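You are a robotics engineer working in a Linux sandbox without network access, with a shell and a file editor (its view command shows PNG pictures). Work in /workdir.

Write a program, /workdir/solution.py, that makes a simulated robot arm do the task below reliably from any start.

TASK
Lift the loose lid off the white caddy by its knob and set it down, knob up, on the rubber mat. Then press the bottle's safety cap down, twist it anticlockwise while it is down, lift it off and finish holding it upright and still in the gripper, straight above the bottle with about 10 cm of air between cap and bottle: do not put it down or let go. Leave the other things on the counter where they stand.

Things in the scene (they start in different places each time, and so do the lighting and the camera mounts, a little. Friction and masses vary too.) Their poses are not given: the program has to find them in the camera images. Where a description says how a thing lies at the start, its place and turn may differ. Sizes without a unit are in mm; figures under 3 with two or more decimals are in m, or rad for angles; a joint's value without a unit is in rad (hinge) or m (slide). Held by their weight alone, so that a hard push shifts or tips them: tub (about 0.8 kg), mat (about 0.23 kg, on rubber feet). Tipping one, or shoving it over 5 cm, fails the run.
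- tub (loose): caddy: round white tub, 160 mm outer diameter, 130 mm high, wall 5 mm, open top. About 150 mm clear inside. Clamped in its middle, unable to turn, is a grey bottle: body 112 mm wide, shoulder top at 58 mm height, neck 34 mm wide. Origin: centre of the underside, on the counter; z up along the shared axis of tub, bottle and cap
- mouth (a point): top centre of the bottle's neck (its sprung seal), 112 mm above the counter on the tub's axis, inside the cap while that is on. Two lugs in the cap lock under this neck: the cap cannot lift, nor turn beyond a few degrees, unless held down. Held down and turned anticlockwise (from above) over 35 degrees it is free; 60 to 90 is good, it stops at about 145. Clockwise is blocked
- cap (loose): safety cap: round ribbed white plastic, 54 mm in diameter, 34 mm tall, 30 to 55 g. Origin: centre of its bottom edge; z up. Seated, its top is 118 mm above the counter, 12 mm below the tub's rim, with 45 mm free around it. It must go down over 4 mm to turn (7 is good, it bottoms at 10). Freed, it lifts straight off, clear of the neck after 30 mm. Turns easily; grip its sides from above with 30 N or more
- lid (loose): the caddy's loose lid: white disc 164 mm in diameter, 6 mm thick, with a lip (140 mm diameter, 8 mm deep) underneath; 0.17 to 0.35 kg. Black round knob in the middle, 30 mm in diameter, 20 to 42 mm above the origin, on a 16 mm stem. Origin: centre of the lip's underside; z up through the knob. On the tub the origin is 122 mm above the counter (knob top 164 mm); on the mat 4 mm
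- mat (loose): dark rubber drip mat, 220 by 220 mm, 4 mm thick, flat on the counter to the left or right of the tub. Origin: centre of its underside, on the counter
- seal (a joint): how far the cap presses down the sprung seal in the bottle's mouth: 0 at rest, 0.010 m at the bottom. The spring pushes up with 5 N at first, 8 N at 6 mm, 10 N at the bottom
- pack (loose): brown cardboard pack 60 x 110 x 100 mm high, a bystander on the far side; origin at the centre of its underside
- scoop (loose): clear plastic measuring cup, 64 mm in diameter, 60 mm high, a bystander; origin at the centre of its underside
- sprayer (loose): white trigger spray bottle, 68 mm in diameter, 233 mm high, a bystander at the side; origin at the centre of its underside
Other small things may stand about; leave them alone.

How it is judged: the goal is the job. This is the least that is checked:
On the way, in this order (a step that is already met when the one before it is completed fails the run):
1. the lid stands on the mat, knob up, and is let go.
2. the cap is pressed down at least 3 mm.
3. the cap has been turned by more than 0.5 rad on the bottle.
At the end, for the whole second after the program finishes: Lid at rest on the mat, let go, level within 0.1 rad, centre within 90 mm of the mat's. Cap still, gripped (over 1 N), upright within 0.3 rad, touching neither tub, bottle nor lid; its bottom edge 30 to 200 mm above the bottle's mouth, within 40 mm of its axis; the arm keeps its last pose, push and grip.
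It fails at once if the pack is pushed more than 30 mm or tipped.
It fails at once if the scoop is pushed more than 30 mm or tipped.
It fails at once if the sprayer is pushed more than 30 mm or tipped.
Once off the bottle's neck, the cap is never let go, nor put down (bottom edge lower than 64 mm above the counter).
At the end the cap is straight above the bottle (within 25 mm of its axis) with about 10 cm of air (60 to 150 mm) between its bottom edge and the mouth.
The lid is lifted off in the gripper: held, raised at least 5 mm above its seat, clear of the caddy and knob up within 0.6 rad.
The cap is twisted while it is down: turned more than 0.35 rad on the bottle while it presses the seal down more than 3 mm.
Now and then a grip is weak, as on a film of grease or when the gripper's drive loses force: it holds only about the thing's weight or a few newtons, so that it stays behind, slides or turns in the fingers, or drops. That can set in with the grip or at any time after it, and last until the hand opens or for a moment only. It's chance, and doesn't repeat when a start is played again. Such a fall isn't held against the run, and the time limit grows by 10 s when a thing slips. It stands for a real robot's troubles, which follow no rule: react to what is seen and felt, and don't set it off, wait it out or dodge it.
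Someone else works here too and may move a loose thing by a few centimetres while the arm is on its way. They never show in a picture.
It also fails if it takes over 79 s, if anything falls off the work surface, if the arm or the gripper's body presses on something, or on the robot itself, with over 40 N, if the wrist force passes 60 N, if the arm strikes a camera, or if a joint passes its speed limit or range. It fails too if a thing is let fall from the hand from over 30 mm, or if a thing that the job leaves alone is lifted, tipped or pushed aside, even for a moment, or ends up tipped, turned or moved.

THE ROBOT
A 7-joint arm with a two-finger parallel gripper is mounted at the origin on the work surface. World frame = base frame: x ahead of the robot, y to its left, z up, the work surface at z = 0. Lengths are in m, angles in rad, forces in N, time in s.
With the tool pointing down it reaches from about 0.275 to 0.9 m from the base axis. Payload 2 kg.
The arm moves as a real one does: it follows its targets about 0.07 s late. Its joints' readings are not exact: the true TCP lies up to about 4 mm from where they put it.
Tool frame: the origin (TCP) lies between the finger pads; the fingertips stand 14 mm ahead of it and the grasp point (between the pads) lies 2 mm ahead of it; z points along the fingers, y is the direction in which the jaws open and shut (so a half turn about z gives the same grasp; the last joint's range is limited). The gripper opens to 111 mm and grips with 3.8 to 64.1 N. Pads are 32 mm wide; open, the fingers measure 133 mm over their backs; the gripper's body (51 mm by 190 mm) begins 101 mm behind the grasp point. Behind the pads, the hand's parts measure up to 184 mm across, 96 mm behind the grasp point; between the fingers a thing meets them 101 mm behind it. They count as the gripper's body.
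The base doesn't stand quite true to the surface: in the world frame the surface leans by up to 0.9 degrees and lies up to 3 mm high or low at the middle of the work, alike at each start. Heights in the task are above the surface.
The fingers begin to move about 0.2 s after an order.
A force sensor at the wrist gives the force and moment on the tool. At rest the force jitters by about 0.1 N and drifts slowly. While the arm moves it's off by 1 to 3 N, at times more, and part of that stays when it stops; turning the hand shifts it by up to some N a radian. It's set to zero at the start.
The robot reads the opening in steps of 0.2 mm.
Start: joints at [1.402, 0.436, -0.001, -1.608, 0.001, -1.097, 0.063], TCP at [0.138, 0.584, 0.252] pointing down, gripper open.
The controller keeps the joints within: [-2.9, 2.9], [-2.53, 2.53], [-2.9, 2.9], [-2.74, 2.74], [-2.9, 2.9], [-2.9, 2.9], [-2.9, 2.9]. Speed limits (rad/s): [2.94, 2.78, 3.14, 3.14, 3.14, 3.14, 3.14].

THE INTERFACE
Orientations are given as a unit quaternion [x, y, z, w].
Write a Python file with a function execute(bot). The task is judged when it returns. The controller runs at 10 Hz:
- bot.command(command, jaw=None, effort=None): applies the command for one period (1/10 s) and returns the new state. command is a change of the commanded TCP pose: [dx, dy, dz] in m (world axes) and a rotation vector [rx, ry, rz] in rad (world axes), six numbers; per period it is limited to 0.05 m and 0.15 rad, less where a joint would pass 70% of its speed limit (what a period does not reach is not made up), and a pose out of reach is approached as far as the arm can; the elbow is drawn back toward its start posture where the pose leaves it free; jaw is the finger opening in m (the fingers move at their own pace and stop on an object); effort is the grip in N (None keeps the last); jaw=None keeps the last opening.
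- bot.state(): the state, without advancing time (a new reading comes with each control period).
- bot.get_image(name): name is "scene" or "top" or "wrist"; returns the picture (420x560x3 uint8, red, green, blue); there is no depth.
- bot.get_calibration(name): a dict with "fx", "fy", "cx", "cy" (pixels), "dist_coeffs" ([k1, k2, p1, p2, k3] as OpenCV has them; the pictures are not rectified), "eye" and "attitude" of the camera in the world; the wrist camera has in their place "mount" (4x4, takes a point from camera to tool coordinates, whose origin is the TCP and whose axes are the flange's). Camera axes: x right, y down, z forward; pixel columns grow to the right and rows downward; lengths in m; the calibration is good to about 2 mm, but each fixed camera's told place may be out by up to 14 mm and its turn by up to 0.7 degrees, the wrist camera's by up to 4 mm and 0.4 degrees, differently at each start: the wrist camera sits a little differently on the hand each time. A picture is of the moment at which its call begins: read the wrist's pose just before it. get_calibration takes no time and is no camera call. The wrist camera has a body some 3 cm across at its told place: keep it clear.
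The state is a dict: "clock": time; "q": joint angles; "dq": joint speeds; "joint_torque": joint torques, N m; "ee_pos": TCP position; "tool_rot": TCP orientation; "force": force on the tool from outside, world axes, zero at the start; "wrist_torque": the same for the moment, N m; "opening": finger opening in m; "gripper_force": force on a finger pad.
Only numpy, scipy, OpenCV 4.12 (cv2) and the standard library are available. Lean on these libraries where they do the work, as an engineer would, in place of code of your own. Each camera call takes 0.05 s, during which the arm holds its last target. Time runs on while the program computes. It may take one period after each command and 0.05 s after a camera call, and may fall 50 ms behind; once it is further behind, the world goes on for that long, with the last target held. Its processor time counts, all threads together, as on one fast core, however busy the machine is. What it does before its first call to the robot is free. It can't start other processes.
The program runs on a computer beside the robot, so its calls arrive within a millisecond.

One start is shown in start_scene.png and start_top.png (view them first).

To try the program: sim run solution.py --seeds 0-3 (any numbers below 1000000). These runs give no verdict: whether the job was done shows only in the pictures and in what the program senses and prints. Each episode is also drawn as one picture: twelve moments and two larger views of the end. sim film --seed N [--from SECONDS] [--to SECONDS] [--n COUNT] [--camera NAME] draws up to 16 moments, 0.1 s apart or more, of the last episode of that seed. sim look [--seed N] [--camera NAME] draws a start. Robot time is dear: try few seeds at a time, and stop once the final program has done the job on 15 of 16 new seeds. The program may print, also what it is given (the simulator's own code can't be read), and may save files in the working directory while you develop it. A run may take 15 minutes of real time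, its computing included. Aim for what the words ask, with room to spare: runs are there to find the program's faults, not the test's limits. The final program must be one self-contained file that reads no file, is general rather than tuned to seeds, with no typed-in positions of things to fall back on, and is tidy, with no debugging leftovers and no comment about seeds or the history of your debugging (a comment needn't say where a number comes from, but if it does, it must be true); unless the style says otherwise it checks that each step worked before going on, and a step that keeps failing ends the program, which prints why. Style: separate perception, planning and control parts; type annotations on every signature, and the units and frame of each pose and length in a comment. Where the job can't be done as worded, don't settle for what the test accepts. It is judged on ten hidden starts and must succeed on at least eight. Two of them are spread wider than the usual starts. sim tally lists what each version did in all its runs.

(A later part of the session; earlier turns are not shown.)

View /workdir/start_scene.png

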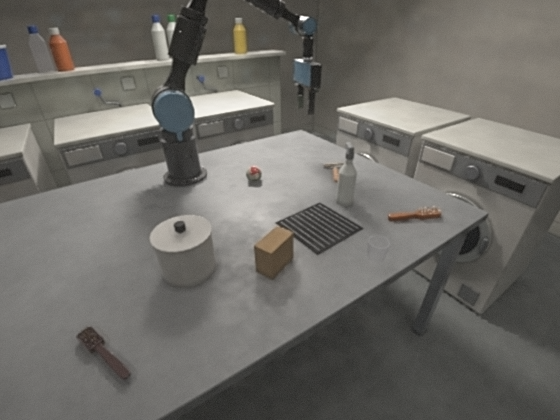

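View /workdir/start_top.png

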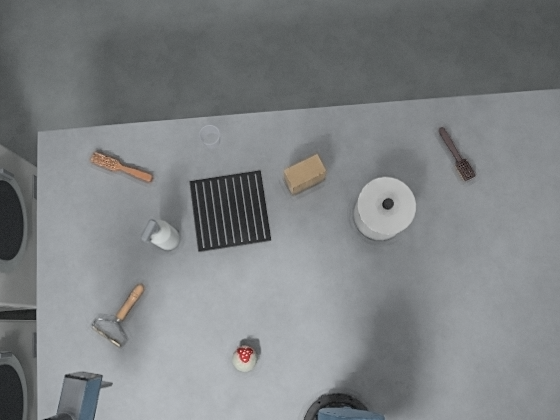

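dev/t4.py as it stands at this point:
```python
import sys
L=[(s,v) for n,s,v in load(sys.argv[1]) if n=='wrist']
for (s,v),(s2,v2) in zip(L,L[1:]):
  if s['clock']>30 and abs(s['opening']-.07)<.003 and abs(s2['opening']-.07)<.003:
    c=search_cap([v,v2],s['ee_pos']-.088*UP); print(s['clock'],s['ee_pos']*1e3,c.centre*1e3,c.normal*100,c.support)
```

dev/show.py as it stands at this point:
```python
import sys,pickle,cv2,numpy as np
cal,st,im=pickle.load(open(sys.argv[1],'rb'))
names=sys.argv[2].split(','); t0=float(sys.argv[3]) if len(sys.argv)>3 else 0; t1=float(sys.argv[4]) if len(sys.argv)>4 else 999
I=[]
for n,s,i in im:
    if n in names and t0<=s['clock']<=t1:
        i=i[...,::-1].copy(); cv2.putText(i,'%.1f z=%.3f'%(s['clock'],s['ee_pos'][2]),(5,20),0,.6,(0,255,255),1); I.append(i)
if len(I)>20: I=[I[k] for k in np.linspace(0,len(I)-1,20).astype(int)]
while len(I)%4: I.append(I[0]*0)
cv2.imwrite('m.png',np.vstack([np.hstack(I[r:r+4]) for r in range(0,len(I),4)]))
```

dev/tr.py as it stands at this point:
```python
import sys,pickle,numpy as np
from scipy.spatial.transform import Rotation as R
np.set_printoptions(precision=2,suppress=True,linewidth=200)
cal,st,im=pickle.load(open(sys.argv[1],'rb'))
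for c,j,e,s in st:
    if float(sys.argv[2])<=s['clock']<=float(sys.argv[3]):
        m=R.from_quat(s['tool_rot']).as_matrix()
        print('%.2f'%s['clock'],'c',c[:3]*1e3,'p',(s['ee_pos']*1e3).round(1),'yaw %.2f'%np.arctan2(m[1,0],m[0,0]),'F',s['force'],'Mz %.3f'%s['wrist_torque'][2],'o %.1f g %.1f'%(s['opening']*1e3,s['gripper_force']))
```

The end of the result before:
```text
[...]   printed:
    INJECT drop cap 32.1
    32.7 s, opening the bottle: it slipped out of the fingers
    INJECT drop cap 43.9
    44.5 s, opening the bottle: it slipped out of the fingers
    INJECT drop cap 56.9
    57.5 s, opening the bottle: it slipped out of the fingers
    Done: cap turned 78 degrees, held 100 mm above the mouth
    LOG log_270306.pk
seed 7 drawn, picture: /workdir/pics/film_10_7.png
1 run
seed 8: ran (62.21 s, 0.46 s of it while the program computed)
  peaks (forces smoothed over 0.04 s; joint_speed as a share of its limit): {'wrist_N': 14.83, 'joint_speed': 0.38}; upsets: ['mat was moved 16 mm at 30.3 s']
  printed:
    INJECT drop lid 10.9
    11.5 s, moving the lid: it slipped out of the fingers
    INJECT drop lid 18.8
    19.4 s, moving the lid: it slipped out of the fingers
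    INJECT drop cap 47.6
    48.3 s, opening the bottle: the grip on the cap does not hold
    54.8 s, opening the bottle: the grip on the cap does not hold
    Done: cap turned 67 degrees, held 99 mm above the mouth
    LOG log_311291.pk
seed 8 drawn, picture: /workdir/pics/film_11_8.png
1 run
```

```bash
cd /workdir; cat solution.py dev/ld.py dev/t4.py > /tmp/t4.py; python3 /tmp/t4.py log_270306.pk; python3 dev/show.py log_270306.pk wrist 31; mv m.png m2.png;  python3 dev/show.py log_311291.pk wrist 11; python3 dev/tr.py log_311291.pk 46.5 56 | cut -c1-130
```

View /workdir/m.png

View /workdir/m2.png

```text
shift [0.9 0.7 0. ]
34.075 [ 524.4 -211.6  197.3] [ 544.1 -213.8  114.2] [40.8 -6.1 91.1] 0.575
46.1333 [ 525.9 -211.5  198.2] [ 525.5 -211.7  116.9] [ 0.5 -3.3 99.9] 0.8666666666666667
48.0833 [ 525.3 -211.4  198.5] [ 525.6 -212.1  118.9] [  2.1   1.1 100. ] 0.55
59.4167 [ 525.5 -211.4  198. ] [ 517.6 -208.2  117.9] [-23.3  10.   96.7] 0.8833333333333333
46.51 c [0. 0. 0.] p [443.  160.3  92.9] yaw 1.03 F [-1.02  1.16  8.  ] Mz -0.043 o 52.8 g 50.0
46.61 c [0. 0. 0.] p [443.  160.3  93.2] yaw 1.03 F [-1.17  0.92  8.01] Mz -0.037 o 52.8 g 50.0
46.76 c [0.   0.   0.59] p [443.  160.4  93.3] yaw 1.03 F [-0.71 -0.58  7.91] Mz -0.051 o 52.8 g 50.0
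46.86 c [0.   0.   1.51] p [443.  160.4  94. ] yaw 1.03 F [-1.47  0.56  7.45] Mz -0.049 o 52.8 g 50.0
46.96 c [0.   0.   2.07] p [442.9 160.4  95.1] yaw 1.03 F [-0.29  0.65  6.73] Mz -0.042 o 52.8 g 50.0
47.06 c [0.   0.   2.25] p [442.9 160.4  96.9] yaw 1.03 F [-0.44 -0.14  5.83] Mz -0.036 o 52.8 g 50.0
47.16 c [0.   0.   2.07] p [442.9 160.4  99.2] yaw 1.03 F [0.23 0.21 5.37] Mz -0.033 o 52.8 g 50.0
47.26 c [0.   0.   1.51] p [442.5 160.4 101. ] yaw 1.03 F [-0.4   0.56 -0.59] Mz -0.022 o 52.8 g 50.0
47.36 c [0.   0.   0.59] p [441.9 160.4 102.2] yaw 1.03 F [-0.51  1.01 -0.72] Mz -0.019 o 52.8 g 50.0
47.46 c [0. 0. 0.] p [442.2 160.4 103. ] yaw 1.03 F [-0.63  0.85 -0.37] Mz -0.024 o 52.8 g 50.0
47.56 c [0.   0.   3.11] p [441.9 160.3 104.1] yaw 1.03 F [-0.82  1.3  -0.96] Mz -0.028 o 52.8 g 50.0
47.66 c [0.   0.   5.78] p [441.6 160.1 107.8] yaw 1.03 F [ 0.01  1.36 -1.02] Mz -0.018 o 52.8 g 50.0
47.76 c [0.   0.   3.11] p [442.5 160.4 113.8] yaw 1.03 F [-0.31  0.91 -0.39] Mz -0.022 o 52.8 g 50.0
47.86 c [0. 0. 0.] p [443.3 160.7 116.9] yaw 1.03 F [-0.12  1.28  0.36] Mz -0.022 o 55.4 g 0.0
48.01 c [0. 0. 0.] p [442.7 160.6 116.4] yaw 1.03 F [-0.61  1.06  0.05] Mz -0.023 o 55.9 g 0.0
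48.11 c [0. 0. 0.] p [442.5 160.4 115.8] yaw 1.03 F [-0.91  0.83 -0.13] Mz -0.030 o 55.9 g 0.0
48.21 c [0. 0. 0.] p [442.5 160.3 115.7] yaw 1.03 F [-1.44  1.01  4.43] Mz -0.011 o 52.8 g 50.0
48.31 c [0. 0. 0.] p [442.5 160.3 115.7] yaw 1.03 F [-1.15  0.82  4.05] Mz -0.024 o 52.8 g 50.0
48.41 c [0. 0. 0.] p [442.5 160.3 115.7] yaw 1.03 F [-1.15  0.55  4.51] Mz -0.031 o 52.8 g 50.0
48.51 c [0. 0. 0.] p [442.5 160.3 115.6] yaw 1.03 F [-1.08  0.63  4.59] Mz -0.010 o 52.8 g 50.0
48.61 c [0. 0. 0.] p [442.2 160.3 115.3] yaw 1.03 F [-0.59  1.01 -0.06] Mz -0.014 o 70.8 g 0.0
48.71 c [0. 0. 0.] p [442.2 160.4 115.2] yaw 1.03 F [-0.66  0.96 -0.06] Mz -0.018 o 82.4 g 0.0
48.81 c [0.   0.   3.03] p [441.9 160.2 115.8] yaw 1.03 F [-1.03  0.77 -0.19] Mz -0.015 o 83.9 g 0.0
48.91 c [0.   0.   7.58] p [441.3 159.9 119.6] yaw 1.03 F [-1.36  0.5  -0.68] Mz -0.015 o 84.0 g 0.0
49.01 c [0.   0.   9.85] p [441.7 160.  128.8] yaw 1.03 F [-0.47  0.11 -0.69] Mz -0.011 o 84.0 g 0.0
49.11 c [0.   0.   9.85] p [442.6 160.4 140.4] yaw 1.03 F [-0.39  0.9  -0.26] Mz -0.014 o 84.0 g 0.0
49.21 c [0.   0.   7.58] p [443.1 160.6 150.5] yaw 1.03 F [ 0.02  0.68 -0.55] Mz -0.016 o 84.0 g 0.0
49.31 c [0.   0.   3.03] p [443.3 160.7 156.5] yaw 1.03 F [-0.68  1.46  0.76] Mz -0.025 o 84.0 g 0.0
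49.41 c [0. 0. 0.] p [443.  160.6 157.6] yaw 1.03 F [-0.58  1.48  0.36] Mz -0.022 o 84.0 g 0.0
49.51 c [-0.  0.  0.] p [442.4 160.4 156.9] yaw 1.02 F [-0.65  1.06 -0.09] Mz -0.022 o 84.0 g 0.0
49.61 c [-0.    0.01  0.  ] p [442.3 160.2 156.3] yaw 0.99 F [-0.67  1.14 -0.82] Mz -0.018 o 84.0 g 0.0
49.71 c [-0.    0.01  0.  ] p [442.3 160.  156.2] yaw 0.94 F [-0.74  1.14 -1.11] Mz -0.031 o 84.0 g 0.0
49.81 c [-0.    0.01  0.  ] p [442.3 160.1 156.2] yaw 0.87 F [-0.63  1.38  0.63] Mz -0.029 o 84.0 g 0.0
49.91 c [-0.    0.02  0.  ] p [442.3 160.2 156.3] yaw 0.77 F [-0.88  1.56 -0.54] Mz -0.026 o 84.0 g 0.0
50.01 c [-0.    0.02  0.  ] p [442.3 160.2 156.2] yaw 0.66 F [-0.55  2.25 -0.68] Mz -0.033 o 84.0 g 0.0
50.11 c [-0.    0.02  0.  ] p [442.3 160.3 156.2] yaw 0.55 F [-1.2   2.22 -0.65] Mz -0.047 o 84.0 g 0.0
50.21 c [-0.    0.02  0.  ] p [442.2 160.4 156.2] yaw 0.42 F [-1.93  2.09  1.29] Mz -0.048 o 84.0 g 0.0
50.31 c [-0.    0.02  0.  ] p [442.2 160.4 156.2] yaw 0.29 F [-1.48  4.42  0.89] Mz -0.048 o 84.0 g 0.0
50.41 c [-0.    0.02  0.  ] p [442.2 160.5 156.2] yaw 0.17 F [-1.46  4.51  0.54] Mz -0.056 o 84.0 g 0.0
50.51 c [-0.    0.02  0.  ] p [442.2 160.5 156.2] yaw 0.05 F [-0.9   4.65  0.67] Mz -0.048 o 84.0 g 0.0
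50.61 c [-0.    0.02  0.  ] p [442.2 160.6 156.1] yaw -0.06 F [-1.7   5.21 -0.73] Mz -0.055 o 84.0 g 0.0
50.71 c [-0.    0.01  0.  ] p [442.1 160.6 156.1] yaw -0.16 F [-1.11  6.37  0.57] Mz -0.070 o 84.0 g 0.0
50.81 c [-0.    0.01  0.  ] p [442.1 160.6 156.1] yaw -0.23 F [-0.88  5.55  0.06] Mz -0.048 o 84.0 g 0.0
50.91 c [-0.    0.01  0.  ] p [442.1 160.7 156. ] yaw -0.29 F [-0.94  5.37 -0.18] Mz -0.051 o 84.0 g 0.0
51.01 c [-0.  0.  0.] p [442.1 160.6 156. ] yaw -0.32 F [-1.09  5.9  -0.27] Mz -0.057 o 84.0 g 0.0
51.11 c [0. 0. 0.] p [442.3 160.8 155.9] yaw -0.33 F [-0.62  5.92 -0.16] Mz -0.056 o 84.0 g 0.0
51.21 c [0. 0. 0.] p [442.3 161.  155.9] yaw -0.33 F [-0.67  5.94 -0.47] Mz -0.051 o 84.0 g 0.0
51.36 c [ 0.    0.01 -0.94] p [442.5 160.5 156. ] yaw -0.33 F [-0.55  5.87  0.01] Mz -0.059 o 84.0 g 0.0
51.46 c [ 0.    0.03 -2.63] p [442.6 160.6 154.8] yaw -0.33 F [-0.93  5.71  0.58] Mz -0.056 o 84.0 g 0.0
51.56 c [ 0.    0.05 -4.  ] p [442.8 160.9 152.2] yaw -0.33 F [-0.8   6.05  0.1 ] Mz -0.059 o 84.0 g 0.0
51.66 c [ 0.    0.06 -5.07] p [442.7 160.9 147.5] yaw -0.33 F [-1.02  6.58  0.  ] Mz -0.044 o 84.0 g 0.0
51.76 c [ 0.    0.07 -5.84] p [442.5 160.8 141.5] yaw -0.33 F [-0.58  5.93 -0.49] Mz -0.043 o 84.0 g 0.0
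51.86 c [ 0.    0.08 -6.3 ] p [442.4 160.7 135. ] yaw -0.33 F [-0.3   7.05 -0.35] Mz -0.051 o 84.0 g 0.0
51.96 c [ 0.    0.08 -6.45] p [442.4 160.6 128.5] yaw -0.33 F [-0.65  5.91 -0.02] Mz -0.053 o 84.0 g 0.0
52.06 c [ 0.    0.08 -6.3 ] p [442.4 160.6 122.1] yaw -0.33 F [-0.46  5.87 -0.24] Mz -0.050 o 84.0 g 0.0
52.16 c [ 0.    0.07 -5.84] p [442.4 160.8 116. ] yaw -0.33 F [-0.52  5.7  -0.15] Mz -0.049 o 84.0 g 0.0
52.26 c [ 0.    0.06 -5.07] p [442.3 160.9 110.5] yaw -0.33 F [-0.68  5.88  0.43] Mz -0.049 o 84.0 g 0.0
52.36 c [ 0.    0.05 -4.  ] p [442.3 161.1 105.9] yaw -0.33 F [-0.47  5.95  0.18] Mz -0.057 o 84.0 g 0.0
52.46 c [ 0.    0.03 -2.63] p [442.2 161.3 102.4] yaw -0.33 F [-0.57  6.4  -0.25] Mz -0.060 o 84.0 g 0.0
52.56 c [ 0.    0.01 -0.94] p [442.1 161.4 100.5] yaw -0.33 F [-0.38  6.49  0.25] Mz -0.056 o 84.0 g 0.0
52.66 c [0. 0. 0.] p [442.2 161.3 100. ] yaw -0.33 F [-0.66  6.17 -0.03] Mz -0.048 o 84.0 g 0.0
52.76 c [0. 0. 0.] p [442.2 161.2  99.7] yaw -0.33 F [-0.52  6.18  0.08] Mz -0.050 o 84.0 g 0.0
52.91 c [0. 0. 0.] p [442.3 161.2 100. ] yaw -0.33 F [-0.41  6.12  0.16] Mz -0.056 o 84.0 g 0.0
53.01 c [0. 0. 0.] p [442.3 161.3 100.2] yaw -0.33 F [-0.31  6.11  0.16] Mz -0.051 o 84.0 g 0.0
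53.11 c [0. 0. 0.] p [442.3 161.3 100.3] yaw -0.33 F [-0.48  5.82  0.1 ] Mz -0.055 o 66.0 g 0.0
53.21 c [0. 0. 0.] p [442.4 161.3 100.3] yaw -0.33 F [-0.39  6.03 -0.34] Mz -0.063 o 53.5 g 50.0
53.31 c [0. 0. 0.] p [442.4 161.3 100.3] yaw -0.33 F [-0.42  6.05 -0.03] Mz -0.059 o 53.5 g 50.0
53.46 c [0.   0.   1.04] p [442.6 161.2 100.6] yaw -0.33 F [-0.09  6.03 -0.24] Mz -0.050 o 52.8 g 7.7
53.56 c [0.   0.   1.93] p [442.3 161.1 101.8] yaw -0.33 F [-0.67  5.93 -0.43] Mz -0.052 o 52.8 g 7.6
53.66 c [0.   0.   1.04] p [442.  161.1 103.6] yaw -0.33 F [-0.98  5.99 -0.29] Mz -0.046 o 52.8 g 7.6
53.76 c [0. 0. 0.] p [442.2 161.2 104.6] yaw -0.33 F [-0.64  5.51 -0.35] Mz -0.050 o 52.8 g 7.6
53.86 c [0.   0.   3.11] p [441.8 161.  105.3] yaw -0.33 F [-0.63  5.44 -1.02] Mz -0.040 o 52.8 g 7.6
53.96 c [0.   0.   5.78] p [441.6 160.8 108.9] yaw -0.33 F [-0.57  5.5  -1.  ] Mz -0.048 o 52.8 g 7.6
54.06 c [0.   0.   3.11] p [442.5 161.1 114.8] yaw -0.33 F [-0.22  6.32 -0.11] Mz -0.053 o 52.8 g 7.6
54.16 c [0. 0. 0.] p [443.2 161.6 117.8] yaw -0.33 F [-0.6   5.61  0.03] Mz -0.041 o 52.8 g 7.6
54.31 c [ 0.    0.   -2.37] p [443.1 161.9 116.9] yaw -0.33 F [-0.54  6.1   0.1 ] Mz -0.045 o 52.8 g 7.6
54.41 c [ 0.    0.   -5.21] p [443.3 161.8 113.2] yaw -0.33 F [-0.35  6.41 -0.74] Mz -0.063 o 52.8 g 7.6
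54.51 c [ 0.    0.   -5.21] p [442.7 161.3 106.9] yaw -0.33 F [-0.62  6.32 -0.89] Mz -0.054 o 52.8 g 7.6
54.61 c [ 0.    0.   -2.37] p [442.  160.7 101.6] yaw -0.33 F [-0.24  5.73 -1.15] Mz -0.067 o 52.8 g 7.6
54.71 c [0. 0. 0.] p [441.8 160.7 100. ] yaw -0.33 F [-0.9   5.35  0.21] Mz -0.045 o 52.8 g 7.6
54.81 c [0. 0. 0.] p [442.  161.  100.2] yaw -0.33 F [-0.78  6.23 -0.48] Mz -0.042 o 52.8 g 7.6
54.91 c [0. 0. 0.] p [442.2 161.4 100.7] yaw -0.33 F [-0.77  6.07 -0.42] Mz -0.039 o 52.8 g 7.6
55.01 c [0. 0. 0.] p [442.3 161.4 101.1] yaw -0.33 F [-0.74  5.99 -0.41] Mz -0.051 o 52.8 g 7.6
55.11 c [0. 0. 0.] p [442.4 161.4 101.2] yaw -0.33 F [-0.65  5.91  0.01] Mz -0.045 o 70.7 g 0.0
55.21 c [0. 0. 0.] p [442.4 161.3 101.2] yaw -0.33 F [-0.73  5.94  0.04] Mz -0.049 o 82.4 g 0.0
55.31 c [0.   0.   3.05] p [442.3 161.2 101.9] yaw -0.33 F [-0.72  6.1  -0.01] Mz -0.049 o 83.9 g 0.0
55.41 c [0.   0.   7.88] p [441.  160.5 106.1] yaw -0.33 F [-1.1   6.41 -0.71] Mz -0.053 o 84.0 g 0.0
55.51 c [ 0.    0.   10.77] p [441.5 161.  115.6] yaw -0.33 F [-0.75  6.73 -1.22] Mz -0.043 o 84.0 g 0.0
55.61 c [ 0.    0.   11.74] p [442.5 161.3 128.3] yaw -0.33 F [-0.05  5.    0.85] Mz -0.051 o 84.0 g 0.0
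55.71 c [ 0.    0.   10.77] p [442.9 161.5 140.6] yaw -0.33 F [-0.51  5.69  0.66] Mz -0.056 o 84.0 g 0.0
55.81 c [0.   0.   7.88] p [443.  161.7 150.4] yaw -0.33 F [-0.35  6.42  0.19] Mz -0.053 o 84.0 g 0.0
55.91 c [0.   0.   3.05] p [443.1 161.7 156.2] yaw -0.33 F [-0.86  6.35  0.3 ] Mz -0.052 o 84.0 g 0.0
```

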